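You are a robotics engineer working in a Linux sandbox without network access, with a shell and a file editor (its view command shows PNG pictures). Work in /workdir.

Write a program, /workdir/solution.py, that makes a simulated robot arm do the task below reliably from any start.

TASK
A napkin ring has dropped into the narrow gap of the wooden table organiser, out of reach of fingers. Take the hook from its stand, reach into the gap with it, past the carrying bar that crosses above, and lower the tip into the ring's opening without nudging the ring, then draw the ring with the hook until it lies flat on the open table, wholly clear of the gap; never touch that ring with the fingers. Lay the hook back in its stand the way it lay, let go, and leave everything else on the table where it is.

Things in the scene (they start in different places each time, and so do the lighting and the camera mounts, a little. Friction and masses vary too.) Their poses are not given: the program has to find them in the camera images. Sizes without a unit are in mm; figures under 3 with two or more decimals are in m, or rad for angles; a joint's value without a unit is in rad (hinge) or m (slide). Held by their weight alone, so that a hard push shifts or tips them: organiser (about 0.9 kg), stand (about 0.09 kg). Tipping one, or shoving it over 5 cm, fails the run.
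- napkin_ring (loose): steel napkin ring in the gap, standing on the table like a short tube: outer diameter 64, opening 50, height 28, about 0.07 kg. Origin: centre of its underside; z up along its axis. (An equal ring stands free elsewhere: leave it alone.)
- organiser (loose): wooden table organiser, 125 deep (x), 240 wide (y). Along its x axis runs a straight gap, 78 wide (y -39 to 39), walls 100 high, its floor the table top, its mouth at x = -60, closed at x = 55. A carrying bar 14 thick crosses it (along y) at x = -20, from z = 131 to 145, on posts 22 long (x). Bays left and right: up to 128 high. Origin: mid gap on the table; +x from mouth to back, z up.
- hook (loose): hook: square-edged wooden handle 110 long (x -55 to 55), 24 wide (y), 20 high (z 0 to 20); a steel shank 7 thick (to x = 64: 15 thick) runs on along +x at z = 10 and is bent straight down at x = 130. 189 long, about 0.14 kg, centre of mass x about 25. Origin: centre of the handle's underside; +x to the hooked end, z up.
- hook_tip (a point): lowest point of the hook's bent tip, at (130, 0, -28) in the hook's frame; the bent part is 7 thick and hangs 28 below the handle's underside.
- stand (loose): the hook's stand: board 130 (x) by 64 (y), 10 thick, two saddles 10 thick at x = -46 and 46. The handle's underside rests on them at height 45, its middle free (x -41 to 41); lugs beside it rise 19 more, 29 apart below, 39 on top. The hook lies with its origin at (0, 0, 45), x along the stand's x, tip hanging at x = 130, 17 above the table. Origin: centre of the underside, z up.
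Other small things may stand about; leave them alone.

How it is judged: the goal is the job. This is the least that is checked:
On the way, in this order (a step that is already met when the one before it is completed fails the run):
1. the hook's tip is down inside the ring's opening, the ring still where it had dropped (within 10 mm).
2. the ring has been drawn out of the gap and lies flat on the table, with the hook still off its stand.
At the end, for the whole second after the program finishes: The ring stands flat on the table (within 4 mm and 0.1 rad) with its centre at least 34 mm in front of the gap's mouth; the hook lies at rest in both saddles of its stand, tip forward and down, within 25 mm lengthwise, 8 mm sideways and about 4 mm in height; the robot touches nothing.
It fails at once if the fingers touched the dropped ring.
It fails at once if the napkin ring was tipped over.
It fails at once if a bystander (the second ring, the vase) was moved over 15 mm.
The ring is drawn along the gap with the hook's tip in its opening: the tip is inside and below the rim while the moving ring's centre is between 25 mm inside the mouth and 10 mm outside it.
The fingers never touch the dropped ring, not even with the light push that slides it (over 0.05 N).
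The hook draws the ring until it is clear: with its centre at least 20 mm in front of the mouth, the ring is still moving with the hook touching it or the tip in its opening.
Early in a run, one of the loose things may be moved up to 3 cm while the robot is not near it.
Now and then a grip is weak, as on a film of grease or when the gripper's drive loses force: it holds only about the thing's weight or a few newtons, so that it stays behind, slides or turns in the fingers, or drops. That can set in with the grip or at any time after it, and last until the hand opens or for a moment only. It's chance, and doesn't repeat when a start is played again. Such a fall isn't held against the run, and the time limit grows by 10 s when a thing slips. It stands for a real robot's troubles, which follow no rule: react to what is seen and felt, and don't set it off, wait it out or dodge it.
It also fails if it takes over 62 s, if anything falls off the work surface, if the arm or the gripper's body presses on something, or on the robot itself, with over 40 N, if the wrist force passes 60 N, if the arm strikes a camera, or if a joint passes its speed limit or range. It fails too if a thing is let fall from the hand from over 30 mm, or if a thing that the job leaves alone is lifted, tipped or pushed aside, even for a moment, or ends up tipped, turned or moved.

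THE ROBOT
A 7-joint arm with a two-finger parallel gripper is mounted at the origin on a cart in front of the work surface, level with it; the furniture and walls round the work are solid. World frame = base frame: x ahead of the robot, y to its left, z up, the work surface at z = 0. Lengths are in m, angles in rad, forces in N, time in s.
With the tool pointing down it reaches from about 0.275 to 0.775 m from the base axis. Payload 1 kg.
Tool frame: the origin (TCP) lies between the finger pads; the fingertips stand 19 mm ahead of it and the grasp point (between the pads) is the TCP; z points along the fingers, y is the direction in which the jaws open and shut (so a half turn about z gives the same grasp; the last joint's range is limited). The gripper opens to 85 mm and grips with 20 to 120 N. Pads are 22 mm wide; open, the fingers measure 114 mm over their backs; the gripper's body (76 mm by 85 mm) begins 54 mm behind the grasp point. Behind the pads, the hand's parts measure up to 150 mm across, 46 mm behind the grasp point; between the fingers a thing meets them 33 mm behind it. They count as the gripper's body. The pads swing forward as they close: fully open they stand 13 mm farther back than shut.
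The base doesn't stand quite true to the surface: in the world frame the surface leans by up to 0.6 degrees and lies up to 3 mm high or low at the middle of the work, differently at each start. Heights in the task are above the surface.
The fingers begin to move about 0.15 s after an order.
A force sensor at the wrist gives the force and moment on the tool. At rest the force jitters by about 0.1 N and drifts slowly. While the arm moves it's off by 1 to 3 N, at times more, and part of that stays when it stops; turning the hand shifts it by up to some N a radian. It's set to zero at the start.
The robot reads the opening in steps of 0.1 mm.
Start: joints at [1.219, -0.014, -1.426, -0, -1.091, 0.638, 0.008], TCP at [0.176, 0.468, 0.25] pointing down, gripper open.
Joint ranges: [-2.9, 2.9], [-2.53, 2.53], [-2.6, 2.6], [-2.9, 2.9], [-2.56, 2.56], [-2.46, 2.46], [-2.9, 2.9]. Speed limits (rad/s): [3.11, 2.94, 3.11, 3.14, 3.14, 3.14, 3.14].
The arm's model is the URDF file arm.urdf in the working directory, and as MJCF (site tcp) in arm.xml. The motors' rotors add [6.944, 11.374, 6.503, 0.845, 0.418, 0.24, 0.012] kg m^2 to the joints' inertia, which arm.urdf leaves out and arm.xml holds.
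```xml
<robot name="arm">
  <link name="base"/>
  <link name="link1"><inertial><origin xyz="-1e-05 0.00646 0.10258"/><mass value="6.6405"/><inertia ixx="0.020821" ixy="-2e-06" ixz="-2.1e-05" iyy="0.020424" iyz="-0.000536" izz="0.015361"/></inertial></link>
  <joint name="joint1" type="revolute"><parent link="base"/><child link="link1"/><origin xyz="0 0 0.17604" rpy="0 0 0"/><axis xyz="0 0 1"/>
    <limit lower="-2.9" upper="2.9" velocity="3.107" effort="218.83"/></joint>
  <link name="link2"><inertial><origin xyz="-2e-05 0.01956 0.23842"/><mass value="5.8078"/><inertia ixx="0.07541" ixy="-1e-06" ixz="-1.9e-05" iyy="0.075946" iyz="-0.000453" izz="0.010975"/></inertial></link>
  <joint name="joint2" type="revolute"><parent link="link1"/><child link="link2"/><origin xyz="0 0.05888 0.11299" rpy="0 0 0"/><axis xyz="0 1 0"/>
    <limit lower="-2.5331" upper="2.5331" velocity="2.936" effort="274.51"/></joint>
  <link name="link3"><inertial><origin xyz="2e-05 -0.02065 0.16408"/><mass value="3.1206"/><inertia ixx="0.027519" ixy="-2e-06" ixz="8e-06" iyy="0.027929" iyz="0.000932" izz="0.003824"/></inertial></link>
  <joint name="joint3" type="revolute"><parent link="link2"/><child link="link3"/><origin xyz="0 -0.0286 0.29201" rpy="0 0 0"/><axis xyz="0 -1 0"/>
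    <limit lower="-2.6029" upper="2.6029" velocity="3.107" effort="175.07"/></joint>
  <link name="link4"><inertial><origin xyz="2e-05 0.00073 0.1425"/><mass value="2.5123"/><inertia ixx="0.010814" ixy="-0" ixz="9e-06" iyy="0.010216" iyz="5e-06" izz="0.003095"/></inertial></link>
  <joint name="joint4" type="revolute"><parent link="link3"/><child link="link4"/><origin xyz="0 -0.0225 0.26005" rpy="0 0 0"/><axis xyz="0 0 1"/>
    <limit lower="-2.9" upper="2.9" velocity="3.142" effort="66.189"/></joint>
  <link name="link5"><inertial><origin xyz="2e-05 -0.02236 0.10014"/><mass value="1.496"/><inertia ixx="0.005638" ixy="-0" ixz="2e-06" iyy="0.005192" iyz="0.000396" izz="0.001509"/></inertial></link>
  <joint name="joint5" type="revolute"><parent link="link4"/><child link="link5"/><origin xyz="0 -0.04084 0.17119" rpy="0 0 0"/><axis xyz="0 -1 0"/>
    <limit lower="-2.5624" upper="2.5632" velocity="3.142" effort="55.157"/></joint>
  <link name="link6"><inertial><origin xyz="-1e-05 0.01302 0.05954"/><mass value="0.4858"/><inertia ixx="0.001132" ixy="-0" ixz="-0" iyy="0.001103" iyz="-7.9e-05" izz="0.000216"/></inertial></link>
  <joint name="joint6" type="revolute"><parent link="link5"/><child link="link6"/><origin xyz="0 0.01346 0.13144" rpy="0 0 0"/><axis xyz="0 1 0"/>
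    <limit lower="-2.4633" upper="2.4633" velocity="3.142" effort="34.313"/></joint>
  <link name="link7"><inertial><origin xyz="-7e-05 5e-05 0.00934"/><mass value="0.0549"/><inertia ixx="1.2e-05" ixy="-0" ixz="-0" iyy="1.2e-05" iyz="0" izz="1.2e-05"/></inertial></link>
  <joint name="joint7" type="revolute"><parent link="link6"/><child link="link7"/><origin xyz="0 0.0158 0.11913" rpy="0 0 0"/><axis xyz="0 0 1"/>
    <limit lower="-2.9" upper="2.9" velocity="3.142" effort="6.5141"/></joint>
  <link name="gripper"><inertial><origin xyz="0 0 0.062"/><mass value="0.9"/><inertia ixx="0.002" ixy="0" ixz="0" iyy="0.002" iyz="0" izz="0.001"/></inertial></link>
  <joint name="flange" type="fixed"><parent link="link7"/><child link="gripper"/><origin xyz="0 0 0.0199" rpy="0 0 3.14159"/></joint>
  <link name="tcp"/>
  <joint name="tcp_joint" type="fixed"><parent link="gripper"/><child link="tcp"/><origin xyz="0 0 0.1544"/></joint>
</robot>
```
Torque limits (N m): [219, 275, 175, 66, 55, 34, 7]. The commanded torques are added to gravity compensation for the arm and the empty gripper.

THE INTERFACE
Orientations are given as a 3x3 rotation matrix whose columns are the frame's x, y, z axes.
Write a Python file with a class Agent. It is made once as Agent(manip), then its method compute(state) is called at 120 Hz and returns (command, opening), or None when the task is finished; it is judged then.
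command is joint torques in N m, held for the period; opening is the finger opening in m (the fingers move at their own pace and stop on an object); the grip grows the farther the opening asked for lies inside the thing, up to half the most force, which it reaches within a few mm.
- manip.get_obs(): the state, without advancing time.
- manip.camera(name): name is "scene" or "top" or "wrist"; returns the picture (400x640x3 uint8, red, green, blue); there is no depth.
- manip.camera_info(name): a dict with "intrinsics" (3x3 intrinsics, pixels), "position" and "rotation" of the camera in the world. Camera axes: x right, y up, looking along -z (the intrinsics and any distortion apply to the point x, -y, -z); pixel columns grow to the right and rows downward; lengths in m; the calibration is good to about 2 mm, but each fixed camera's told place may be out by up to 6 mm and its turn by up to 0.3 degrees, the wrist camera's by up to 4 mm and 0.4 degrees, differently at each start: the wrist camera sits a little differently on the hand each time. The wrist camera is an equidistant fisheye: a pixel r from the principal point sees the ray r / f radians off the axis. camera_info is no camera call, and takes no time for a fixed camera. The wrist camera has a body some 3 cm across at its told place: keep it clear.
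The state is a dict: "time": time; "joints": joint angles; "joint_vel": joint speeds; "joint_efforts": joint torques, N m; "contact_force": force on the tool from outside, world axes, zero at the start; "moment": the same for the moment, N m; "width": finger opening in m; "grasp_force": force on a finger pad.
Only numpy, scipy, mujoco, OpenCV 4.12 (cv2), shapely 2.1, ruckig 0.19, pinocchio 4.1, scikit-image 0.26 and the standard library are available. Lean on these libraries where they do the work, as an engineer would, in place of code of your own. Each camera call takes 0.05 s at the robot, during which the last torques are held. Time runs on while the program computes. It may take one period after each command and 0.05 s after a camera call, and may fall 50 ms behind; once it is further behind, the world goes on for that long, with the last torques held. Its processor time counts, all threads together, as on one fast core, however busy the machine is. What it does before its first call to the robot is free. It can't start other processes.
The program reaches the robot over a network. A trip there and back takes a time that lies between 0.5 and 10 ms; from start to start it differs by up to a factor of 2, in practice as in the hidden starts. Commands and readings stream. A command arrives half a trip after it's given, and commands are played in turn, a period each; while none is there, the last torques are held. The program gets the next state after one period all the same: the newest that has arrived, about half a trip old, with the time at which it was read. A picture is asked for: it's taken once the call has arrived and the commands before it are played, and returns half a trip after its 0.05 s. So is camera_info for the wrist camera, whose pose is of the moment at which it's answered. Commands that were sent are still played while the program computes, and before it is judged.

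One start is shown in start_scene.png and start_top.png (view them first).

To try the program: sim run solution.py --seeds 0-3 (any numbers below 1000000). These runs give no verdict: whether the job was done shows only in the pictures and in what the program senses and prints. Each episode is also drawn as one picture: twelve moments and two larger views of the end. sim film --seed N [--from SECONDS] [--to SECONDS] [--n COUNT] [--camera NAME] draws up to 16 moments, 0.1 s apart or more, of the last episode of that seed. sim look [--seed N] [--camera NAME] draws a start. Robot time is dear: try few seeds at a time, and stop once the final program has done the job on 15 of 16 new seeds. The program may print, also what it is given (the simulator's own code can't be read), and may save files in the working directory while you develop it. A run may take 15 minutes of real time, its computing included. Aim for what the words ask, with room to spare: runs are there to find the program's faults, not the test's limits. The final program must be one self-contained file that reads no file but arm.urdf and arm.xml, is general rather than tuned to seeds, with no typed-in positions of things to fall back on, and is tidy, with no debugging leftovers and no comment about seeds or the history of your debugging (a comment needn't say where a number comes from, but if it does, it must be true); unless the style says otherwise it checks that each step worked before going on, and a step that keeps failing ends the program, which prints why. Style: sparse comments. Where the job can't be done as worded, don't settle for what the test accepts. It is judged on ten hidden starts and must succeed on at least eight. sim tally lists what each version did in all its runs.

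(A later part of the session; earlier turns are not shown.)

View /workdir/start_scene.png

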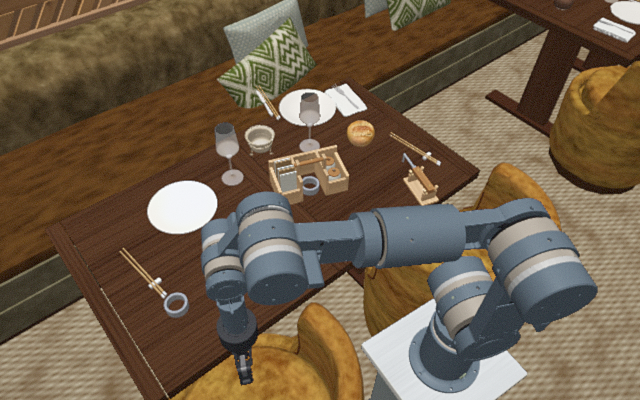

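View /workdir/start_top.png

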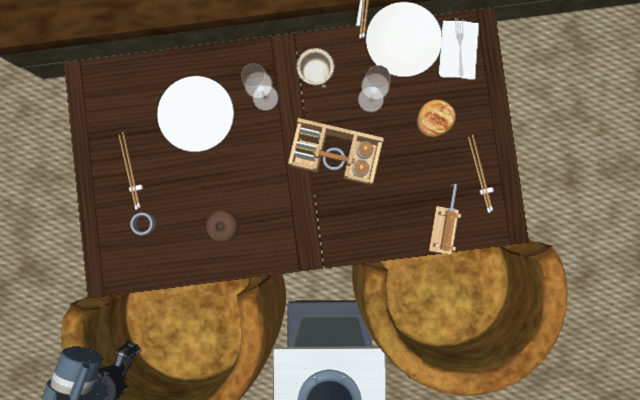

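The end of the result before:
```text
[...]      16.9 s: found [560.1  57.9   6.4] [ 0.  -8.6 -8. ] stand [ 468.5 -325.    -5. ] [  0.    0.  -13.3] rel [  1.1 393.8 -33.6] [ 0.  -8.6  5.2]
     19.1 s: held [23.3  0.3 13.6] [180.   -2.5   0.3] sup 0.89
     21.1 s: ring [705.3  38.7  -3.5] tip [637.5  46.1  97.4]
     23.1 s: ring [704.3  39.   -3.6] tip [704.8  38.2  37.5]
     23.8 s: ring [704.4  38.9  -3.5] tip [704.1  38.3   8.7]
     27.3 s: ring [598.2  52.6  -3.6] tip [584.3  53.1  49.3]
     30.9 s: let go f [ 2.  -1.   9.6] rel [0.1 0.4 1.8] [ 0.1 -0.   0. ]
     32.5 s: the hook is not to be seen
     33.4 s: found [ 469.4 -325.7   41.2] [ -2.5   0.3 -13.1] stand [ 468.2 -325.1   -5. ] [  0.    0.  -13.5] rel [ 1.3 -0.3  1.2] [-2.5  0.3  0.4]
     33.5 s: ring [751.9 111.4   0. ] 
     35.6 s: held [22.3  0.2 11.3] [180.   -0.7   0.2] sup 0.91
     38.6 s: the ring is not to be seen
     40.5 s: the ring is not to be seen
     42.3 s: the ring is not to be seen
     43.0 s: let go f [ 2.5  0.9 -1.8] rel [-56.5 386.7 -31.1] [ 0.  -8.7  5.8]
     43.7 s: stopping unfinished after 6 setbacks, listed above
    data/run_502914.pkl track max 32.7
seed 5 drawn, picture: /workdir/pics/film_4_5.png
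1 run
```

```bash
cd /workdir; cat > dev/sh.py <<'E'
import sys
exec(open('dev/tv.py').read())
log,sh,ev=pickle.load(open(f'data/run_{sys.argv[1]}.pkl','rb'));a,b=map(float,sys.argv[2:4])
sel=[s for s in sh if a<=s['t']<=b and (s['parked'] or len(sys.argv)>4)][:20]
ims=[]
for s in sel:
    v=View(s['im'],s['K'],s['cam'],s['fish']);im=draw(v,[(held_hook_outline,s['tool']@s['held'])] if s['held'] is not None and s['fish'] else [],1)
    cv2.putText(im,'%.2f'%s['t'],(5,20),0,.7,(0,255,0),2);ims.append(im)
while len(ims)%3: ims.append(ims[0]*0)
cv2.imwrite('m.png',np.vstack([np.hstack(ims[i:i+3]) for i in range(0,len(ims),3)]))
for t,e in ev:
    if a<=t<=b: print('%.2f'%t,e)
E
cat > dev/lg.py <<'E'
import sys,pickle,numpy as np
np.set_printoptions(precision=1,suppress=True,linewidth=200)
log,sh,ev=pickle.load(open(f'data/run_{sys.argv[1]}.pkl','rb'));a,b=map(float,sys.argv[2:4])
for l in [l for l in log if a<=l['time']<=b][::int(sys.argv[4])]:
    print('%.3f'%l['time'],l['T'][:3,3]*1e3,(l['goal'][:3,3]-l['T'][:3,3])*1e3,l['contact_force'],'%.1f %.1f'%(l['width']*1e3,l['grasp_force']))
E
python dev/sh.py 502914 0 34;python dev/lg.py 502914 0 15 12
```

View /workdir/m.png

```text
0.15 ring [704.   39.3   0. ] 
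0.15 survey cam [  69.    -1.7 -124.4] hook [ 467.7 -322.1   45. ] [  0.    0.  -13.7] org [713.6  36.3   0. ] [ 0.   0.  -7.6] depth -10
4.58 found [ 468.  -325.3   40. ] [  0.2  -0.7 -13.3] stand [ 468.5 -325.    -5. ] [  0.    0.  -13.3] rel [-0.4 -0.4  0. ] [ 0.2 -0.7  0. ]
6.67 grip [22.5  0.1 10.4] [-180.    -2.8   -0. ]
6.67 held [22.3  0.1 10.3] [-180.    -2.7   -0. ] sup 0.91
7.07 grip [22.5  0.1 10.4] [-180.    -2.9   -0. ]
7.47 grip [23.   0.1 10.7] [-180.    -4.3   -0. ]
7.87 grip [23.2  0.1 11.5] [-180.   -4.   -0.]
8.27 grip [23.   0.1 11. ] [-180.    -3.5   -0. ]
8.67 grip [23.2  0.1 11.7] [-180.    -3.4   -0. ]
9.07 grip [23.2  0.2 11.8] [-180.    -3.5   -0. ]
9.47 grip [22.5  0.1 10.4] [-180.    -2.9   -0. ]
9.77 ring [703.9  39.3   0. ] tip [ 594.6 -355.3   52. ]
10.16 grip [22.8  0.1 10.4] [-180.    -3.6   -0. ]
10.56 grip [23.2  0.1 11.6] [-180.    -3.9   -0. ]
10.96 grip [23.   0.1 11.3] [-180.    -3.4   -0. ]
11.36 grip [22.2  0.1  9.5] [-180.    -2.9   -0. ]
11.76 grip [22.   0.1  9.2] [-180.    -2.8   -0.1]
12.16 grip [23.7  0.1 12.3] [-180.   -4.    0.]
12.51 ring [704.6  38.8  -2.6] tip [635.1  46.7  94.8]
12.90 grip [23.3  0.1 11.8] [-180.    -3.5   -0. ]
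13.30 grip [22.4  0.1 10.1] [-180.    -2.9   -0. ]
13.70 grip [23.4  0.2 11.6] [-180.    -4.5   -0. ]
14.84 let go f [-0.2 -1.5 12.8] rel [ -0.2 393.7 -32.5] [ 0.  -8.7  5.7]
16.95 found [560.1  57.9   6.4] [ 0.  -8.6 -8. ] stand [ 468.5 -325.    -5. ] [  0.    0.  -13.3] rel [  1.1 393.8 -33.6] [ 0.  -8.6  5.2]
19.11 grip [23.6  0.2 13.9] [180.   -2.9   0.3]
19.11 held [23.3  0.3 13.6] [180.   -2.5   0.3] sup 0.89
19.50 grip [23.5  0.2 13.9] [180.   -2.9   0.4]
19.90 grip [23.3  0.1 13.4] [180.   -2.7   0.4]
20.30 grip [22.1  0.1 10.9] [180.   -2.    0.4]
20.70 grip [23.5  0.1 13.8] [180.   -2.4   0.4]
21.11 ring [705.3  38.7  -3.5] tip [637.5  46.1  97.4]
21.50 grip [23.4  0.1 13.7] [180.   -2.6   0.4]
21.90 grip [22.2  0.1 10.9] [180.   -2.2   0.4]
22.30 grip [23.4  0.2 13.5] [180.   -3.3   0.4]
22.70 grip [23.6  0.1 14. ] [180.   -3.    0.4]
23.14 grip [23.6  0.1 14.1] [180.   -2.7   0.4]
23.14 ring [704.3  39.   -3.6] tip [704.8  38.2  37.5]
23.81 grip [23.5  0.1 14. ] [180.   -2.8   0.4]
23.81 ring [704.4  38.9  -3.5] tip [704.1  38.3   8.7]
24.20 grip [23.6  0.1 13.7] [180.   -3.4   0.4]
24.60 grip [23.5  0.1 13.7] [180.   -3.3   0.4]
25.00 grip [22.2  0.1 10.9] [180.   -2.4   0.4]
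25.40 grip [22.   0.1 10.6] [180.   -2.4   0.4]
25.80 grip [22.1  0.1 10.8] [180.   -2.2   0.4]
27.34 ring [598.2  52.6  -3.6] tip [584.3  53.1  49.3]
27.34 grip [22.1  0.1 10.6] [180.   -2.4   0.4]
27.73 grip [22.2  0.1 10.9] [180.   -2.3   0.4]
28.13 grip [22.7  0.2 12.1] [180.   -2.4   0.4]
28.53 grip [23.2  0.2 13.2] [180.   -3.    0.4]
28.93 grip [23.3  0.2 13.4] [180.   -2.8   0.4]
29.34 grip [23.4  0.2 13.4] [180.   -3.1   0.4]
29.73 grip [22.9  0.1 12.3] [180.   -2.8   0.4]
30.11 grip [22.7  0.1 12. ] [180.   -2.4   0.4]
30.91 let go f [ 2.  -1.   9.6] rel [0.1 0.4 1.8] [ 0.1 -0.   0. ]
33.41 found [ 469.4 -325.7   41.2] [ -2.5   0.3 -13.1] stand [ 468.2 -325.1   -5. ] [  0.    0.  -13.5] rel [ 1.3 -0.3  1.2] [-2.5  0.3  0.4]
33.48 ring [751.9 111.4   0. ] 
0.000 [175.9 467.7 249.7] [0. 0. 0.] [0. 0. 0.] 85.4 0.0
0.150 [175.9 467.7 249.7] [0. 0. 0.] [-0.2 -0.2  0.1] 85.4 0.0
0.650 [189.8 432.  244.6] [ 2.5 -8.7  2.8] [ 4.7 -4.3  1.3] 85.0 0.0
0.750 [194.4 418.5 246.8] [-0.6  0.9  0.5] [-1.2 -0.5 -0.6] 85.0 0.0
1.000 [195.7 415.7 246.9] [ 0.5 -1.4 -0.2] [-0.3  2.   2.2] 85.0 0.0
1.100 [201.6 404.1 245.7] [-0.5  0.2 -0. ] [-1.3  0.3  2.1] 85.0 0.0
1.200 [209.6 387.3 243.8] [ 0.  -0.6 -0.1] [-1.8  2.6  0.9] 85.0 0.0
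1.300 [221.6 362.7 241.2] [ 0.6 -1.7 -0.2] [-0.6  3.5  0.7] 85.0 0.0
1.400 [237.6 329.5 237.6] [ 1.1 -2.6 -0.3] [ 1.4 -1.6 -0.3] 85.0 0.0
1.500 [257.8 288.2 233.2] [ 1.5 -3.4 -0.4] [-1.  -0.4  0.5] 85.0 0.0
1.600 [281.4 239.6 228. ] [ 1.8 -4.1 -0.5] [ 1.8  3.8 -2.7] 85.0 0.0
1.700 [307.9 184.9 222.1] [ 2.  -4.6 -0.5] [-0.4  1.1  0.1] 85.0 0.0
1.800 [336.3 125.7 215.8] [ 2.6 -4.8 -0.6] [ 0.7 -2.7 -1.2] 85.0 0.0
1.900 [366.2  64.  208.9] [ 2.8 -5.1 -0.3] [ 2.4 -0.2 -0.6] 85.0 0.0
2.000 [397.2   1.4 202.2] [ 2.3 -5.3 -0.4] [ 2.9 -0.7  3. ] 85.0 0.0
2.100 [427.1 -60.3 195.7] [ 2.4 -5.1 -0.5] [ 5.9 -2.3  2.6] 85.0 0.0
2.200 [ 455.5 -119.2  189.5] [ 2.4 -4.7 -0.5] [ 1.5  0.2 -0. ] 85.0 0.0
2.300 [ 481.7 -173.5  183.8] [ 2.3 -4.1 -0.6] [ 2.5 -3.3 -0.4] 85.0 0.0
2.400 [ 505.  -221.6  178.6] [ 2.1 -3.4 -0.5] [ 0.5 -5.4  0.3] 85.0 0.0
2.500 [ 524.7 -262.4  174.2] [ 1.8 -2.7 -0.4] [ 2.3 -3.   0.9] 85.0 0.0
2.600 [ 540.6 -295.1  170.7] [ 1.5 -1.9 -0.3] [ 4.  -2.1  1.5] 85.0 0.0
2.700 [ 552.3 -319.3  168.1] [ 1.2 -1.2 -0.1] [ 3.7 -2.2  0.8] 85.0 0.0
2.800 [ 560.2 -335.4  166.3] [ 0.8 -0.5 -0.1] [ 3.4 -2.3 -0. ] 85.0 0.0
2.900 [ 564.5 -344.3  165.3] [ 0.5 -0.   0. ] [ 3.3 -2.7 -0.3] 85.0 0.0
3.000 [ 566.3 -347.7  165. ] [ 0.3  0.3 -0. ] [ 3. -3. -0.] 85.0 0.0
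3.100 [ 566.5 -348.   165. ] [0.2 0.3 0. ] [ 2.4 -1.6  0. ] 85.0 0.0
3.258 [ 566.3 -348.1  165.1] [-0.7 -0.1  1. ] [ 4.3  0.3 -2.1] 85.0 0.0
3.358 [ 556.  -353.6  176.7] [-1.6  0.5  1.1] [ 4.  -0.5 -0.2] 85.0 0.0
3.458 [ 537.8 -361.3  195.4] [-1.4  0.3  1. ] [-1.3 -2.7  0.2] 85.0 0.0
3.558 [ 525.5 -366.5  207.9] [-0.8  0.3  0.7] [ 1.8 -3.4  1.5] 85.0 0.0
3.658 [ 523.8 -367.   209.5] [-0.5  0.3  0.5] [ 2.  -2.2 -0.6] 85.0 0.0
3.917 [ 522.5 -363.6  208.1] [-3.   6.8 -3.6] [ 4.6 -4.9 -1.5] 85.0 0.0
4.017 [ 514.1 -342.9  197.4] [-0.2  1.4 -1.3] [ 4.2 -1.  -0.7] 85.0 0.0
4.117 [ 506.6 -323.3  186.6] [ 0.  1. -1.] [1.5 0.5 0.1] 85.0 0.0
4.217 [ 499.8 -305.1  176.4] [-0.1  1.2 -0.9] [ 4.  -0.7  1.2] 85.0 0.0
4.317 [ 494.9 -292.   169. ] [-0.1  1.  -0.6] [ 1.3 -1.   0.8] 85.0 0.0
4.417 [ 492.7 -285.8  165.5] [ 0.1  0.5 -0.2] [2.7 0.1 0. ] 85.0 0.0
4.517 [ 492.4 -285.2  165.1] [ 0.1  0.4 -0.1] [ 2.5 -0.9  0.4] 85.0 0.0
4.667 [ 492.4 -286.7  163.6] [-0.2 -1.9 -2.5] [4.3 0.8 4.5] 85.0 0.0
4.767 [ 490.9 -302.6  146.8] [ 0.3 -2.  -1.2] [ 0.1 -0.   0.2] 85.0 0.0
4.867 [ 489.4 -321.   128.2] [ 0.4 -1.8 -0.6] [-0.  -0.8 -1.1] 74.0 0.0
4.967 [ 489.1 -329.5  119.1] [ 0.2 -0.8 -0.8] [ 1.2 -1.  -0.3] 59.8 0.0
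5.067 [ 489.4 -329.9  109.4] [-0.1 -0.5 -1.2] [2.  0.3 0.6] 44.7 0.0
5.167 [ 489.3 -330.1   94. ] [-0.  -0.3 -1. ] [ 3.5 -1.3  0.7] 42.0 0.0
5.267 [ 489.4 -330.3   81.1] [-0.1 -0.1 -0.9] [ 2.4 -0.9 -0.6] 42.0 0.0
5.367 [ 489.3 -330.4   74. ] [-0.  -0.  -0.7] [ 2.2 -0.9 -0.4] 42.0 0.0
5.467 [ 489.3 -330.4   67.3] [-0.   0.  -0.7] [ 2.4 -0.2 -0.9] 42.0 0.0
5.567 [ 489.2 -330.4   58.6] [ 0.1 -0.  -0.5] [ 2.9 -1.4 -0.6] 42.0 0.0
5.667 [ 489.2 -330.4   52.3] [ 0.1  0.  -0.4] [ 2.  -1.5 -0.7] 42.0 0.0
5.767 [ 489.2 -330.4   50.6] [ 0.2  0.  -0.3] [ 2.1 -0.9  0.3] 42.0 0.0
5.867 [ 489.1 -330.4   50.6] [ 0.2  0.  -0.3] [ 2.3 -1.1  0.1] 42.0 0.0
5.967 [ 489.2 -330.4   50.6] [ 0.2  0.  -0.3] [ 2.2 -1.2  0.1] 39.6 0.0
6.067 [ 489.2 -330.4   50.6] [ 0.1  0.  -0.3] [ 2.2 -1.4  0. ] 25.0 0.0
6.167 [ 489.3 -330.5   50.7] [-0.   0.2 -0.5] [ 2.5 -1.1 10.4] 23.2 60.0
6.317 [ 489.3 -330.5   50.7] [-0.   0.2  0.1] [ 2.2 -1.2 10.2] 23.2 60.0
6.417 [ 489.8 -330.9   53.4] [-0.5  0.5  1.6] [ 2.5 -0.8 -2. ] 23.2 58.7
6.517 [ 489.8 -330.8   58.2] [-0.5  0.5  1.4] [ 2.8 -1.1 -1.3] 23.2 58.7
6.617 [ 489.7 -330.8   59.1] [-0.4  0.4  1.2] [ 2.2 -1.  -1.8] 23.2 58.7
6.767 [ 489.5 -330.7   60.3] [-0.2  0.3  2.4] [-0.7 -0.7 -5.9] 23.2 58.8
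6.867 [ 489.2 -330.7   72.5] [-0.1  0.4  0.3] [ 2.6  0.8 -3.2] 23.2 58.8
6.967 [ 488.8 -330.3   84.6] [0.2 0.  0.1] [ 2.1 -0.8 -1.9] 23.2 58.8
7.067 [ 488.6 -330.    90.2] [0.4 0.3 0. ] [ 1.4 -1.9 -0.7] 23.2 58.8
7.217 [ 488.7 -321.7   90.3] [0.2 0.8 0.2] [ 2.  -2.1 -0.6] 23.2 58.8
7.317 [ 489.1 -308.1   90.9] [-0.1  1.1 -0.4] [ 1.6 -1.5 -0.2] 23.2 58.8
7.417 [ 489.5 -287.6   90.8] [-0.4  1.1 -0.3] [ 1.3 -2.9 -0. ] 23.2 58.8
7.567 [ 489.4 -248.1   90.6] [-0.2  1.6 -0.1] [ 2.1 -1.2 -1.1] 23.2 58.8
7.667 [ 489.5 -218.6   90.6] [-0.3  2.  -0.1] [ 0.3 -1.1 -1.6] 23.2 58.8
7.767 [ 489.5 -189.3   90.6] [-0.2  2.1 -0.1] [ 3.4  0.  -1.2] 23.2 58.8
7.867 [ 489.5 -162.9   90.5] [-0.1  1.9 -0. ] [ 2.1 -1.6 -1.5] 23.2 58.8
8.017 [ 489.6 -133.    90.5] [-0.1  1.3 -0. ] [ 3.4  1.4 -1.6] 23.2 58.8
8.117 [ 489.5 -121.1   90.5] [0.  0.6 0. ] [ 2.8 -1.4 -1.9] 23.2 58.8
8.217 [ 489.6 -115.5   90.5] [-0.1 -0.1 -0. ] [ 1.9 -0.9 -2. ] 23.2 58.8
8.367 [ 489.8 -114.4   90.6] [-0.2 -0.2 -0.1] [ 2.4 -0.3 -1.2] 23.2 58.8
8.467 [ 489.6 -115.1   90.6] [-0.  -1.1 -0.1] [ 2.7 -0.1 -1.1] 23.2 58.8
8.567 [ 489.1 -121.2   90.3] [ 0.5 -1.4  0.1] [ 3.3  1.2 -1.8] 23.2 58.8
8.667 [ 489.5 -134.3   90.3] [ 0.2 -1.2  0.1] [ 4.1  0.6 -2. ] 23.2 58.8
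8.817 [ 489.2 -166.4   90.4] [ 0.5 -0.6  0.1] [ 2.2  0.1 -0.8] 23.2 58.8
8.917 [ 489.4 -192.9   90.4] [ 0.4 -1.5  0.1] [ 2.6  0.3 -0.8] 23.2 58.8
9.017 [ 489.7 -222.    90.4] [ 0.3 -2.   0.1] [ 1.  0. -1.] 23.2 58.8
9.175 [ 490.1 -267.7   90.4] [ 0.1 -1.9  0.1] [ 1.8 -0.3  0.6] 23.2 58.8
9.275 [ 490.1 -292.1   90.5] [ 0.1 -1.8  0. ] [ 1.8 -2.2 -1.3] 23.2 58.8
9.375 [ 490.1 -311.    90.5] [ 0.2 -1.2  0. ] [ 2.7  0.  -1.3] 23.2 58.8
9.525 [ 489.9 -326.7   90.1] [ 0.5 -0.5  0.4] [ 1.9 -1.8 -1.6] 23.2 58.8
9.625 [ 490.1 -329.9   90.4] [ 0.3 -0.   0.1] [ 2.1 -1.2 -0.9] 23.2 58.8
9.725 [ 490.2 -330.2   90.6] [ 0.2  0.1 -0.1] [ 2.6 -0.6 -1.1] 23.2 58.8
9.875 [ 490.1 -330.1   90.5] [ 0.2  0.4 -0.1] [ 2.  -0.5 -1.2] 23.2 58.8
9.975 [ 489.9 -327.1   90.6] [ 0.5  1.3 -0.1] [ 2.  -1.5 -0.6] 23.2 58.8
10.075 [ 490.3 -317.6   90.6] [-0.   1.7 -0.1] [ 1.6 -2.3 -0.7] 23.2 58.8
10.225 [ 491.  -290.1   90.9] [-0.8  1.4 -0.4] [ 3.1 -1.4 -2.4] 23.2 58.8
10.325 [ 490.9 -264.5   90.5] [-0.7  1.2 -0.1] [ 1.6 -0.5 -0. ] 23.2 58.8
10.425 [ 490.6 -236.    90.5] [-0.6  1.6  0. ] [ 2.   0.5 -1.3] 23.2 58.8
10.525 [ 490.2 -206.4   90.4] [-0.3  1.9  0.1] [ 0.8 -0.6 -0.6] 23.2 58.8
10.675 [ 490.  -165.    90.5] [-0.3  1.8 -0.1] [ 1.4  0.2 -1.3] 23.2 58.8
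10.775 [ 489.7 -143.1   90.4] [-0.   1.5  0.1] [ 3.5 -0.3 -2.1] 23.2 58.8
10.875 [ 489.7 -126.9   90.5] [0.  1.1 0. ] [ 1.6 -1.2 -1.4] 23.2 58.8
11.025 [ 491.  -106.4   90.5] [0.5 1.  0.2] [1.6 0.1 0.8] 23.2 58.8
11.125 [494.4 -89.7  91.1] [0.1 1.4 0.1] [ 3.3 -1.6 -1.1] 23.2 58.8
11.225 [498.6 -67.   91.7] [0.3 2.  0.2] [ 2.6 -3.3 -2.4] 23.2 58.8
11.325 [503.7 -39.4  92.6] [0.5 2.4 0.1] [ 1.9 -1.3 -0.8] 23.2 58.8
11.475 [511.9   4.1  93.7] [0.5 2.2 0.1] [ 0.2  0.2 -0.3] 23.2 58.7
11.575 [516.5  28.9  94.4] [0.4 2.  0.1] [ 3.1  0.1 -1.1] 23.2 58.7
11.675 [520.1  47.5  95. ] [0.3 1.3 0. ] [ 2.5 -0.9 -0.5] 23.2 58.7
11.825 [521.9  60.1  95.3] [0.7 0.9 0. ] [ 1.1 -2.  -0.2] 23.2 58.7
11.925 [522.7  61.6  95.4] [ 0.2  0.4 -0.1] [ 2.5 -1.3 -1. ] 23.2 58.8
12.025 [522.3  62.2  95.3] [ 0.5 -0.1  0. ] [ 1.4 -0.7  0.5] 23.2 58.8
12.125 [522.4  62.2  95.2] [ 0.5 -0.2  0.1] [ 2.2 -0.4 -0.1] 23.2 58.8
12.275 [522.5  62.1  95.1] [ 0.3 -0.1  0.2] [ 0.9 -0.1 -1.2] 23.2 58.8
12.375 [522.6  62.   95.3] [0.2 0.  0.1] [ 0.5 -0.8 -1. ] 23.2 58.8
12.475 [522.5  61.9  95.1] [0.4 0.2 0.2] [ 0.9 -0.4 -1. ] 23.2 58.8
12.633 [523.3  61.5  95.5] [-0.4  0.5 -0.2] [ 0.9 -1.2 -1.3] 23.2 58.8
12.733 [524.5  61.2  95.8] [-1.3  0.7 -0.6] [ 0.6 -0.  -1.5] 23.2 58.8
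12.833 [524.7  61.1  95.3] [-1.   0.6 -0.3] [ 1.9 -0.7 -1.5] 23.2 58.8
12.983 [525.   61.1  94.7] [-0.6  0.3  0.1] [ 3.4 -1.9 -2.1] 23.2 58.8
13.083 [525.4  61.2  94.8] [-0.4  0.1 -0.2] [ 2.3 -0.6 -1. ] 23.2 58.8
13.183 [526.3  61.1  94.4] [ 0.2  0.1 -0.2] [ 1.5 -1.4 -1.7] 23.2 58.8
13.283 [529.4  60.5  93.6] [ 0.6  0.3 -0. ] [ 1.4 -0.4 -1.8] 23.2 58.8
13.433 [538.5  59.3  92. ] [ 0.5  0.5 -0.2] [ 2.  -0.7 -0.5] 23.2 58.8
13.533 [546.4  58.5  90.2] [ 0.8  0.3 -0.1] [ 1.3 -1.4 -0.8] 23.2 58.8
13.633 [555.6  57.5  88.3] [ 0.9  0.3 -0.1] [ 1.  -0.4 -2. ] 23.2 58.8
13.783 [569.8  56.1  85. ] [0.6 0.2 0.4] [ 4.2 -1.5 -1.7] 23.2 58.8
13.883 [571.2  56.   85.3] [ 0.4  0.2 -0.1] [ 1.9 -1.2 -1. ] 23.2 58.8
13.983 [573.   57.1  85.2] [ 0.9 -1.2 -0. ] [ 2.4 -0.8 -1.4] 23.2 58.8
14.083 [576.7  56.5  85. ] [ 0.8 -1.1  0.1] [ 0.3 -0.6 -2. ] 23.2 58.8
14.183 [578.9  55.9  84.3] [ 0.4 -0.6 -0.2] [0.6 0.3 0.1] 23.2 58.8
14.283 [579.3  55.6  77.1] [ 0.1 -0.3 -1.1] [ 2.4 -0.7 -0.8] 23.2 58.8
14.383 [579.3  55.2  62.1] [ 0.1  0.1 -1.5] [ 2.2 -1.6 -1. ] 23.2 58.8
14.483 [579.2  55.1  44.7] [ 0.2  0.2 -1.5] [ 1.6 -1.  -1.7] 23.2 58.8
14.583 [579.3  55.2  31.8] [ 0.1  0.1 -1. ] [ 2.  -1.3 -1.5] 23.2 58.8
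14.683 [579.3  55.4  27. ] [ 0.  -0.2 -0.6] [ 1.3 -0.9 -0.3] 23.2 58.8
14.783 [579.8  55.5  23.4] [-0.4 -0.3 -0.3] [ 2.1 -2.3 12.9] 23.2 60.7
14.883 [580.2  55.6  22.6] [-0.8 -0.3 -0.6] [ 2.6 -1.2 14. ] 23.2 60.8
14.983 [580.2  55.6  22.6] [-0.8 -0.3 -0.7] [ 2.9 -1.2 14.1] 23.2 60.8
```

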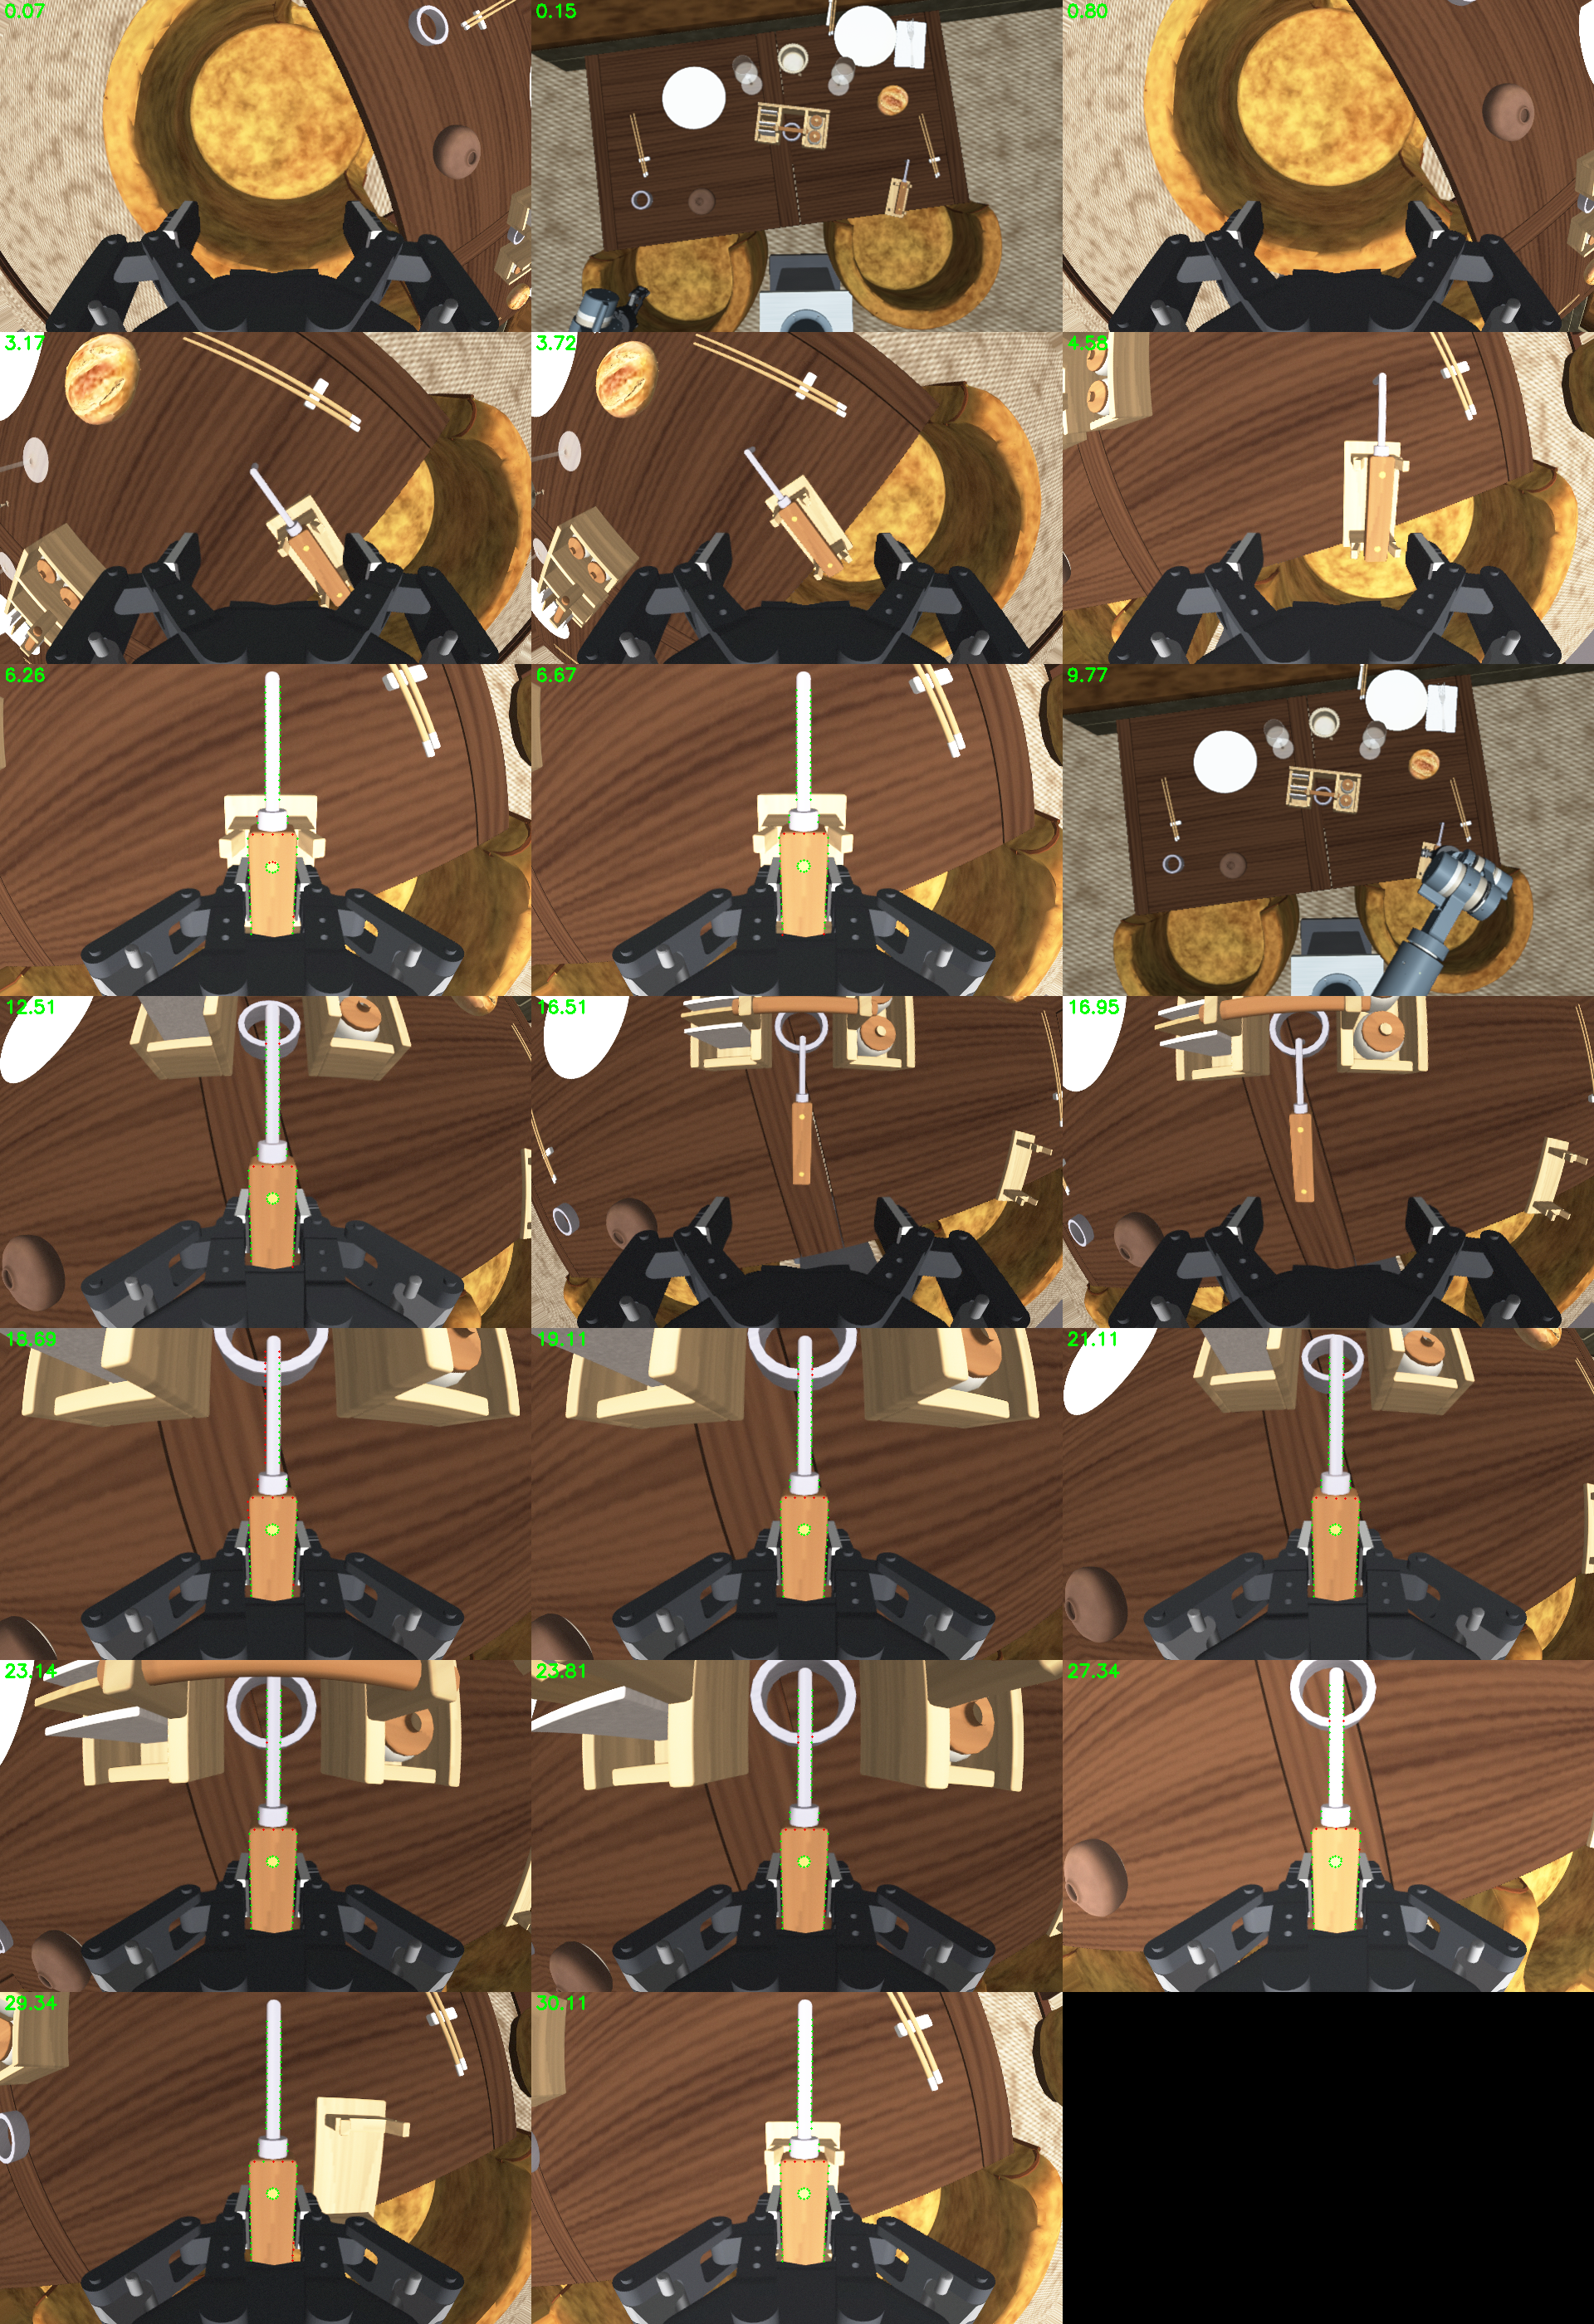

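```bash
cd /workdir; cat > dev/t4.py <<'E'
exec(open('dev/tv.py').read())
log,sh,ev=pickle.load(open('data/run_502914.pkl','rb'))
o=[]
for s in sh:
    v=View(s['im'],s['K'],s['cam'],s['fish'])
    if s['held'] is not None and s['fish'] and s['t']<31:
        f=fit([v],held_hook_outline,s['tool']@s['held'],[.01, .001, .01, 0, .2, .005],(8,4,2,2));o.append('%.1f:%.1f/%.2f'%(s['t'],v.project(apply(f.pose,mm(38,0,20)))[1],f.support))
print(' '.join(o))
E
python dev/t4.py; python dev/sh.py 502914 31 34;python dev/lg.py 502914 30 33 8
```

View /workdir/m.png

```text
6.3:243.0/0.92 6.7:243.2/0.93 7.1:243.2/0.90 7.5:243.3/0.94 7.9:243.3/0.93 8.3:243.3/0.93 8.7:243.3/0.93 9.1:243.3/0.91 9.5:243.2/0.92 10.2:243.4/0.89 10.6:243.2/0.92 11.0:243.3/0.93 11.4:243.2/0.91 11.8:243.2/0.91 12.2:243.6/0.92 12.5:243.6/0.90 12.9:243.4/0.93 13.3:243.2/0.93 13.7:243.3/0.92 18.7:242.4/0.90 19.1:242.5/0.91 19.5:242.4/0.92 19.9:242.4/0.93 20.3:242.5/0.92 20.7:242.6/0.93 21.1:242.5/0.93 21.5:242.5/0.93 21.9:242.5/0.93 22.3:242.3/0.94 22.7:242.4/0.92 23.1:242.4/0.92 23.8:242.4/0.90 24.2:242.4/0.91 24.6:242.3/0.94 25.0:242.4/0.91 25.4:242.3/0.90 25.8:242.4/0.91 27.3:242.4/0.91 27.7:242.5/0.88 28.1:242.4/0.94 28.5:242.3/0.94 28.9:242.4/0.90 29.3:242.4/0.90 29.7:242.4/0.87 30.1:242.4/0.93
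33.41 found [ 469.4 -325.7   41.2] [ -2.5   0.3 -13.1] stand [ 468.2 -325.1   -5. ] [  0.    0.  -13.5] rel [ 1.3 -0.3  1.2] [-2.5  0.3  0.4]
33.48 ring [751.9 111.4   0. ] 
30.000 [ 490.8 -329.9   93.4] [ 0.1 -0.1  0. ] [ 2.5 -1.5 -0.9] 23.0 59.0
30.067 [ 490.8 -329.9   93.4] [ 0.1 -0.1  0. ] [ 2.3 -0.9 -1.1] 23.0 59.0
30.183 [ 490.8 -329.9   93.4] [ 0.1 -0.1 -0.5] [ 2.  -0.7  0. ] 23.0 59.0
30.250 [ 490.8 -329.9   91.3] [ 0.1 -0.2 -0.7] [ 2.6 -0.6  0.2] 23.0 59.0
30.317 [ 490.7 -329.9   87.2] [ 0.2 -0.2 -0.8] [ 1.5 -1.7 -0.3] 23.0 59.0
30.383 [ 490.7 -329.9   81.4] [ 0.1 -0.2 -0.9] [ 1.1 -0.4 -0.9] 23.0 59.0
30.450 [ 490.7 -329.9   74.8] [ 0.  -0.2 -0.9] [ 1.5 -0.8 -0.7] 23.0 59.0
30.517 [ 490.8 -329.6   68.4] [-0.1 -0.4 -0.8] [ 1.3 -0.6 -1.6] 23.0 59.0
30.583 [ 490.9 -329.4   63.2] [-0.3 -0.7 -0.7] [ 3.1  0.3 -0.6] 23.0 59.0
30.650 [ 490.9 -329.4   59.8] [-0.4 -0.7 -0.5] [ 2.1 -0.3 -1.2] 23.0 59.0
30.717 [ 490.7 -329.5   58.4] [-0.2 -0.6 -0.5] [ 2.6 -0.8 -0.6] 23.0 59.0
30.783 [ 490.6 -329.6   56.9] [-0.1 -0.4 -0.5] [ 2.2 -0.9 -0.7] 23.0 59.0
30.850 [ 490.7 -329.7   54.5] [-0.2 -0.3 -0. ] [ 3.  -0.9  6.4] 23.0 59.9
30.917 [ 490.7 -329.8   54. ] [-0.2 -0.3 -0.3] [ 2.4  0.1 10.3] 23.0 60.7
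30.983 [ 490.8 -329.8   54. ] [-0.3 -0.3 -0.3] [ 3.1 -0.2 10.5] 23.0 60.7
31.050 [ 490.7 -329.7   54. ] [-0.2 -0.3 -0.3] [ 3.  -0.9 10. ] 23.0 60.7
31.117 [ 490.7 -329.7   53.9] [-0.2 -0.3 -0.2] [ 2.  -1.1  0.6] 30.2 0.0
31.183 [ 490.7 -329.7   53.9] [-0.2 -0.4 -0.2] [ 2.4 -1.1  0.5] 40.0 0.0
31.250 [ 490.8 -329.7   54.2] [-0.4 -0.3  0.9] [ 1.6 -1.2 -1.5] 42.0 0.0
31.317 [ 491.3 -330.    58.5] [-1.   0.   1.6] [ 3.5 -1.6 -0.9] 42.0 0.0
31.383 [ 491.  -329.9   66.7] [-1.1 -0.   1.7] [ 3.4 -2.  -0.9] 42.0 0.0
31.450 [ 490.6 -329.7   75.9] [-1.  -0.1  1.5] [ 2.2 -1.1  0.3] 42.0 0.0
31.517 [ 490.2 -329.5   83.4] [-1.  -0.3  1.2] [ 2.  -1.6  1.4] 42.0 0.0
31.583 [ 490.  -329.3   87.4] [-0.9 -0.4  0.8] [ 1.4 -1.4  0.1] 42.0 0.0
31.650 [ 489.9 -329.2   87.9] [-0.8 -0.5  0.8] [ 2.  -1.3 -0.7] 42.0 0.0
31.717 [ 489.8 -329.2   90.4] [-0.7 -0.5  1.5] [ 2.3 -1.6 -2.5] 42.0 0.0
31.783 [ 489.8 -329.1  101.4] [-0.7 -0.6  1.2] [ 2.1 -2.3 -1.2] 42.0 0.0
31.850 [ 489.8 -329.3  114. ] [-0.7 -0.5  0.6] [ 2.3 -1.   3. ] 47.9 0.0
31.917 [ 489.5 -329.2  120.4] [-0.7 -0.5  0.9] [ 2.8 -1.6 -0.1] 57.7 0.0
31.983 [ 487.3 -328.9  127.5] [-0.5 -0.3  2.1] [ 3.3 -1.  -2.2] 67.2 0.0
32.050 [ 483.6 -328.4  143.8] [-0.4  0.1  2.1] [ 1.7 -1.7 -1.9] 76.3 0.0
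32.117 [ 478.9 -327.4  164.8] [-0.6  0.4  2.2] [ 1.1 -0.4 -1.7] 84.3 0.0
32.183 [ 474.3 -326.3  185.6] [-0.6  0.4  2. ] [ 1.9 -0.7 -1.2] 85.0 0.0
32.250 [ 470.7 -325.3  200.9] [-0.4  0.2  1.6] [ 3.2 -0.7  1.7] 85.0 0.0
32.317 [ 469.  -324.6  208.3] [-0.3 -0.   0.9] [3.  0.1 1.5] 85.0 0.0
32.383 [ 468.8 -324.5  209.2] [-0.2 -0.2  0.8] [ 2.  -1.1 -0.8] 85.0 0.0
32.450 [ 468.8 -324.5  209.3] [-0.2 -0.1  0.7] [ 2.3 -0.9 -0.2] 85.0 0.0
32.725 [ 455.8 -318.6  205.4] [-19.5  10.9   4.6] [-3.2  4.2 -6.2] 85.0 0.0
32.792 [ 430.  -305.7  202.9] [-6.4  4.7  7.1] [ 1.6  0.1 -0.7] 85.0 0.0
32.858 [ 419.3 -300.   208.5] [-0.9  1.7  1.5] [ 0.8 -0.3 -0.4] 85.0 0.0
32.925 [ 417.9 -299.   209.9] [0.4 0.8 0.1] [ 2.9 -1.3 -0.4] 85.0 0.0
```

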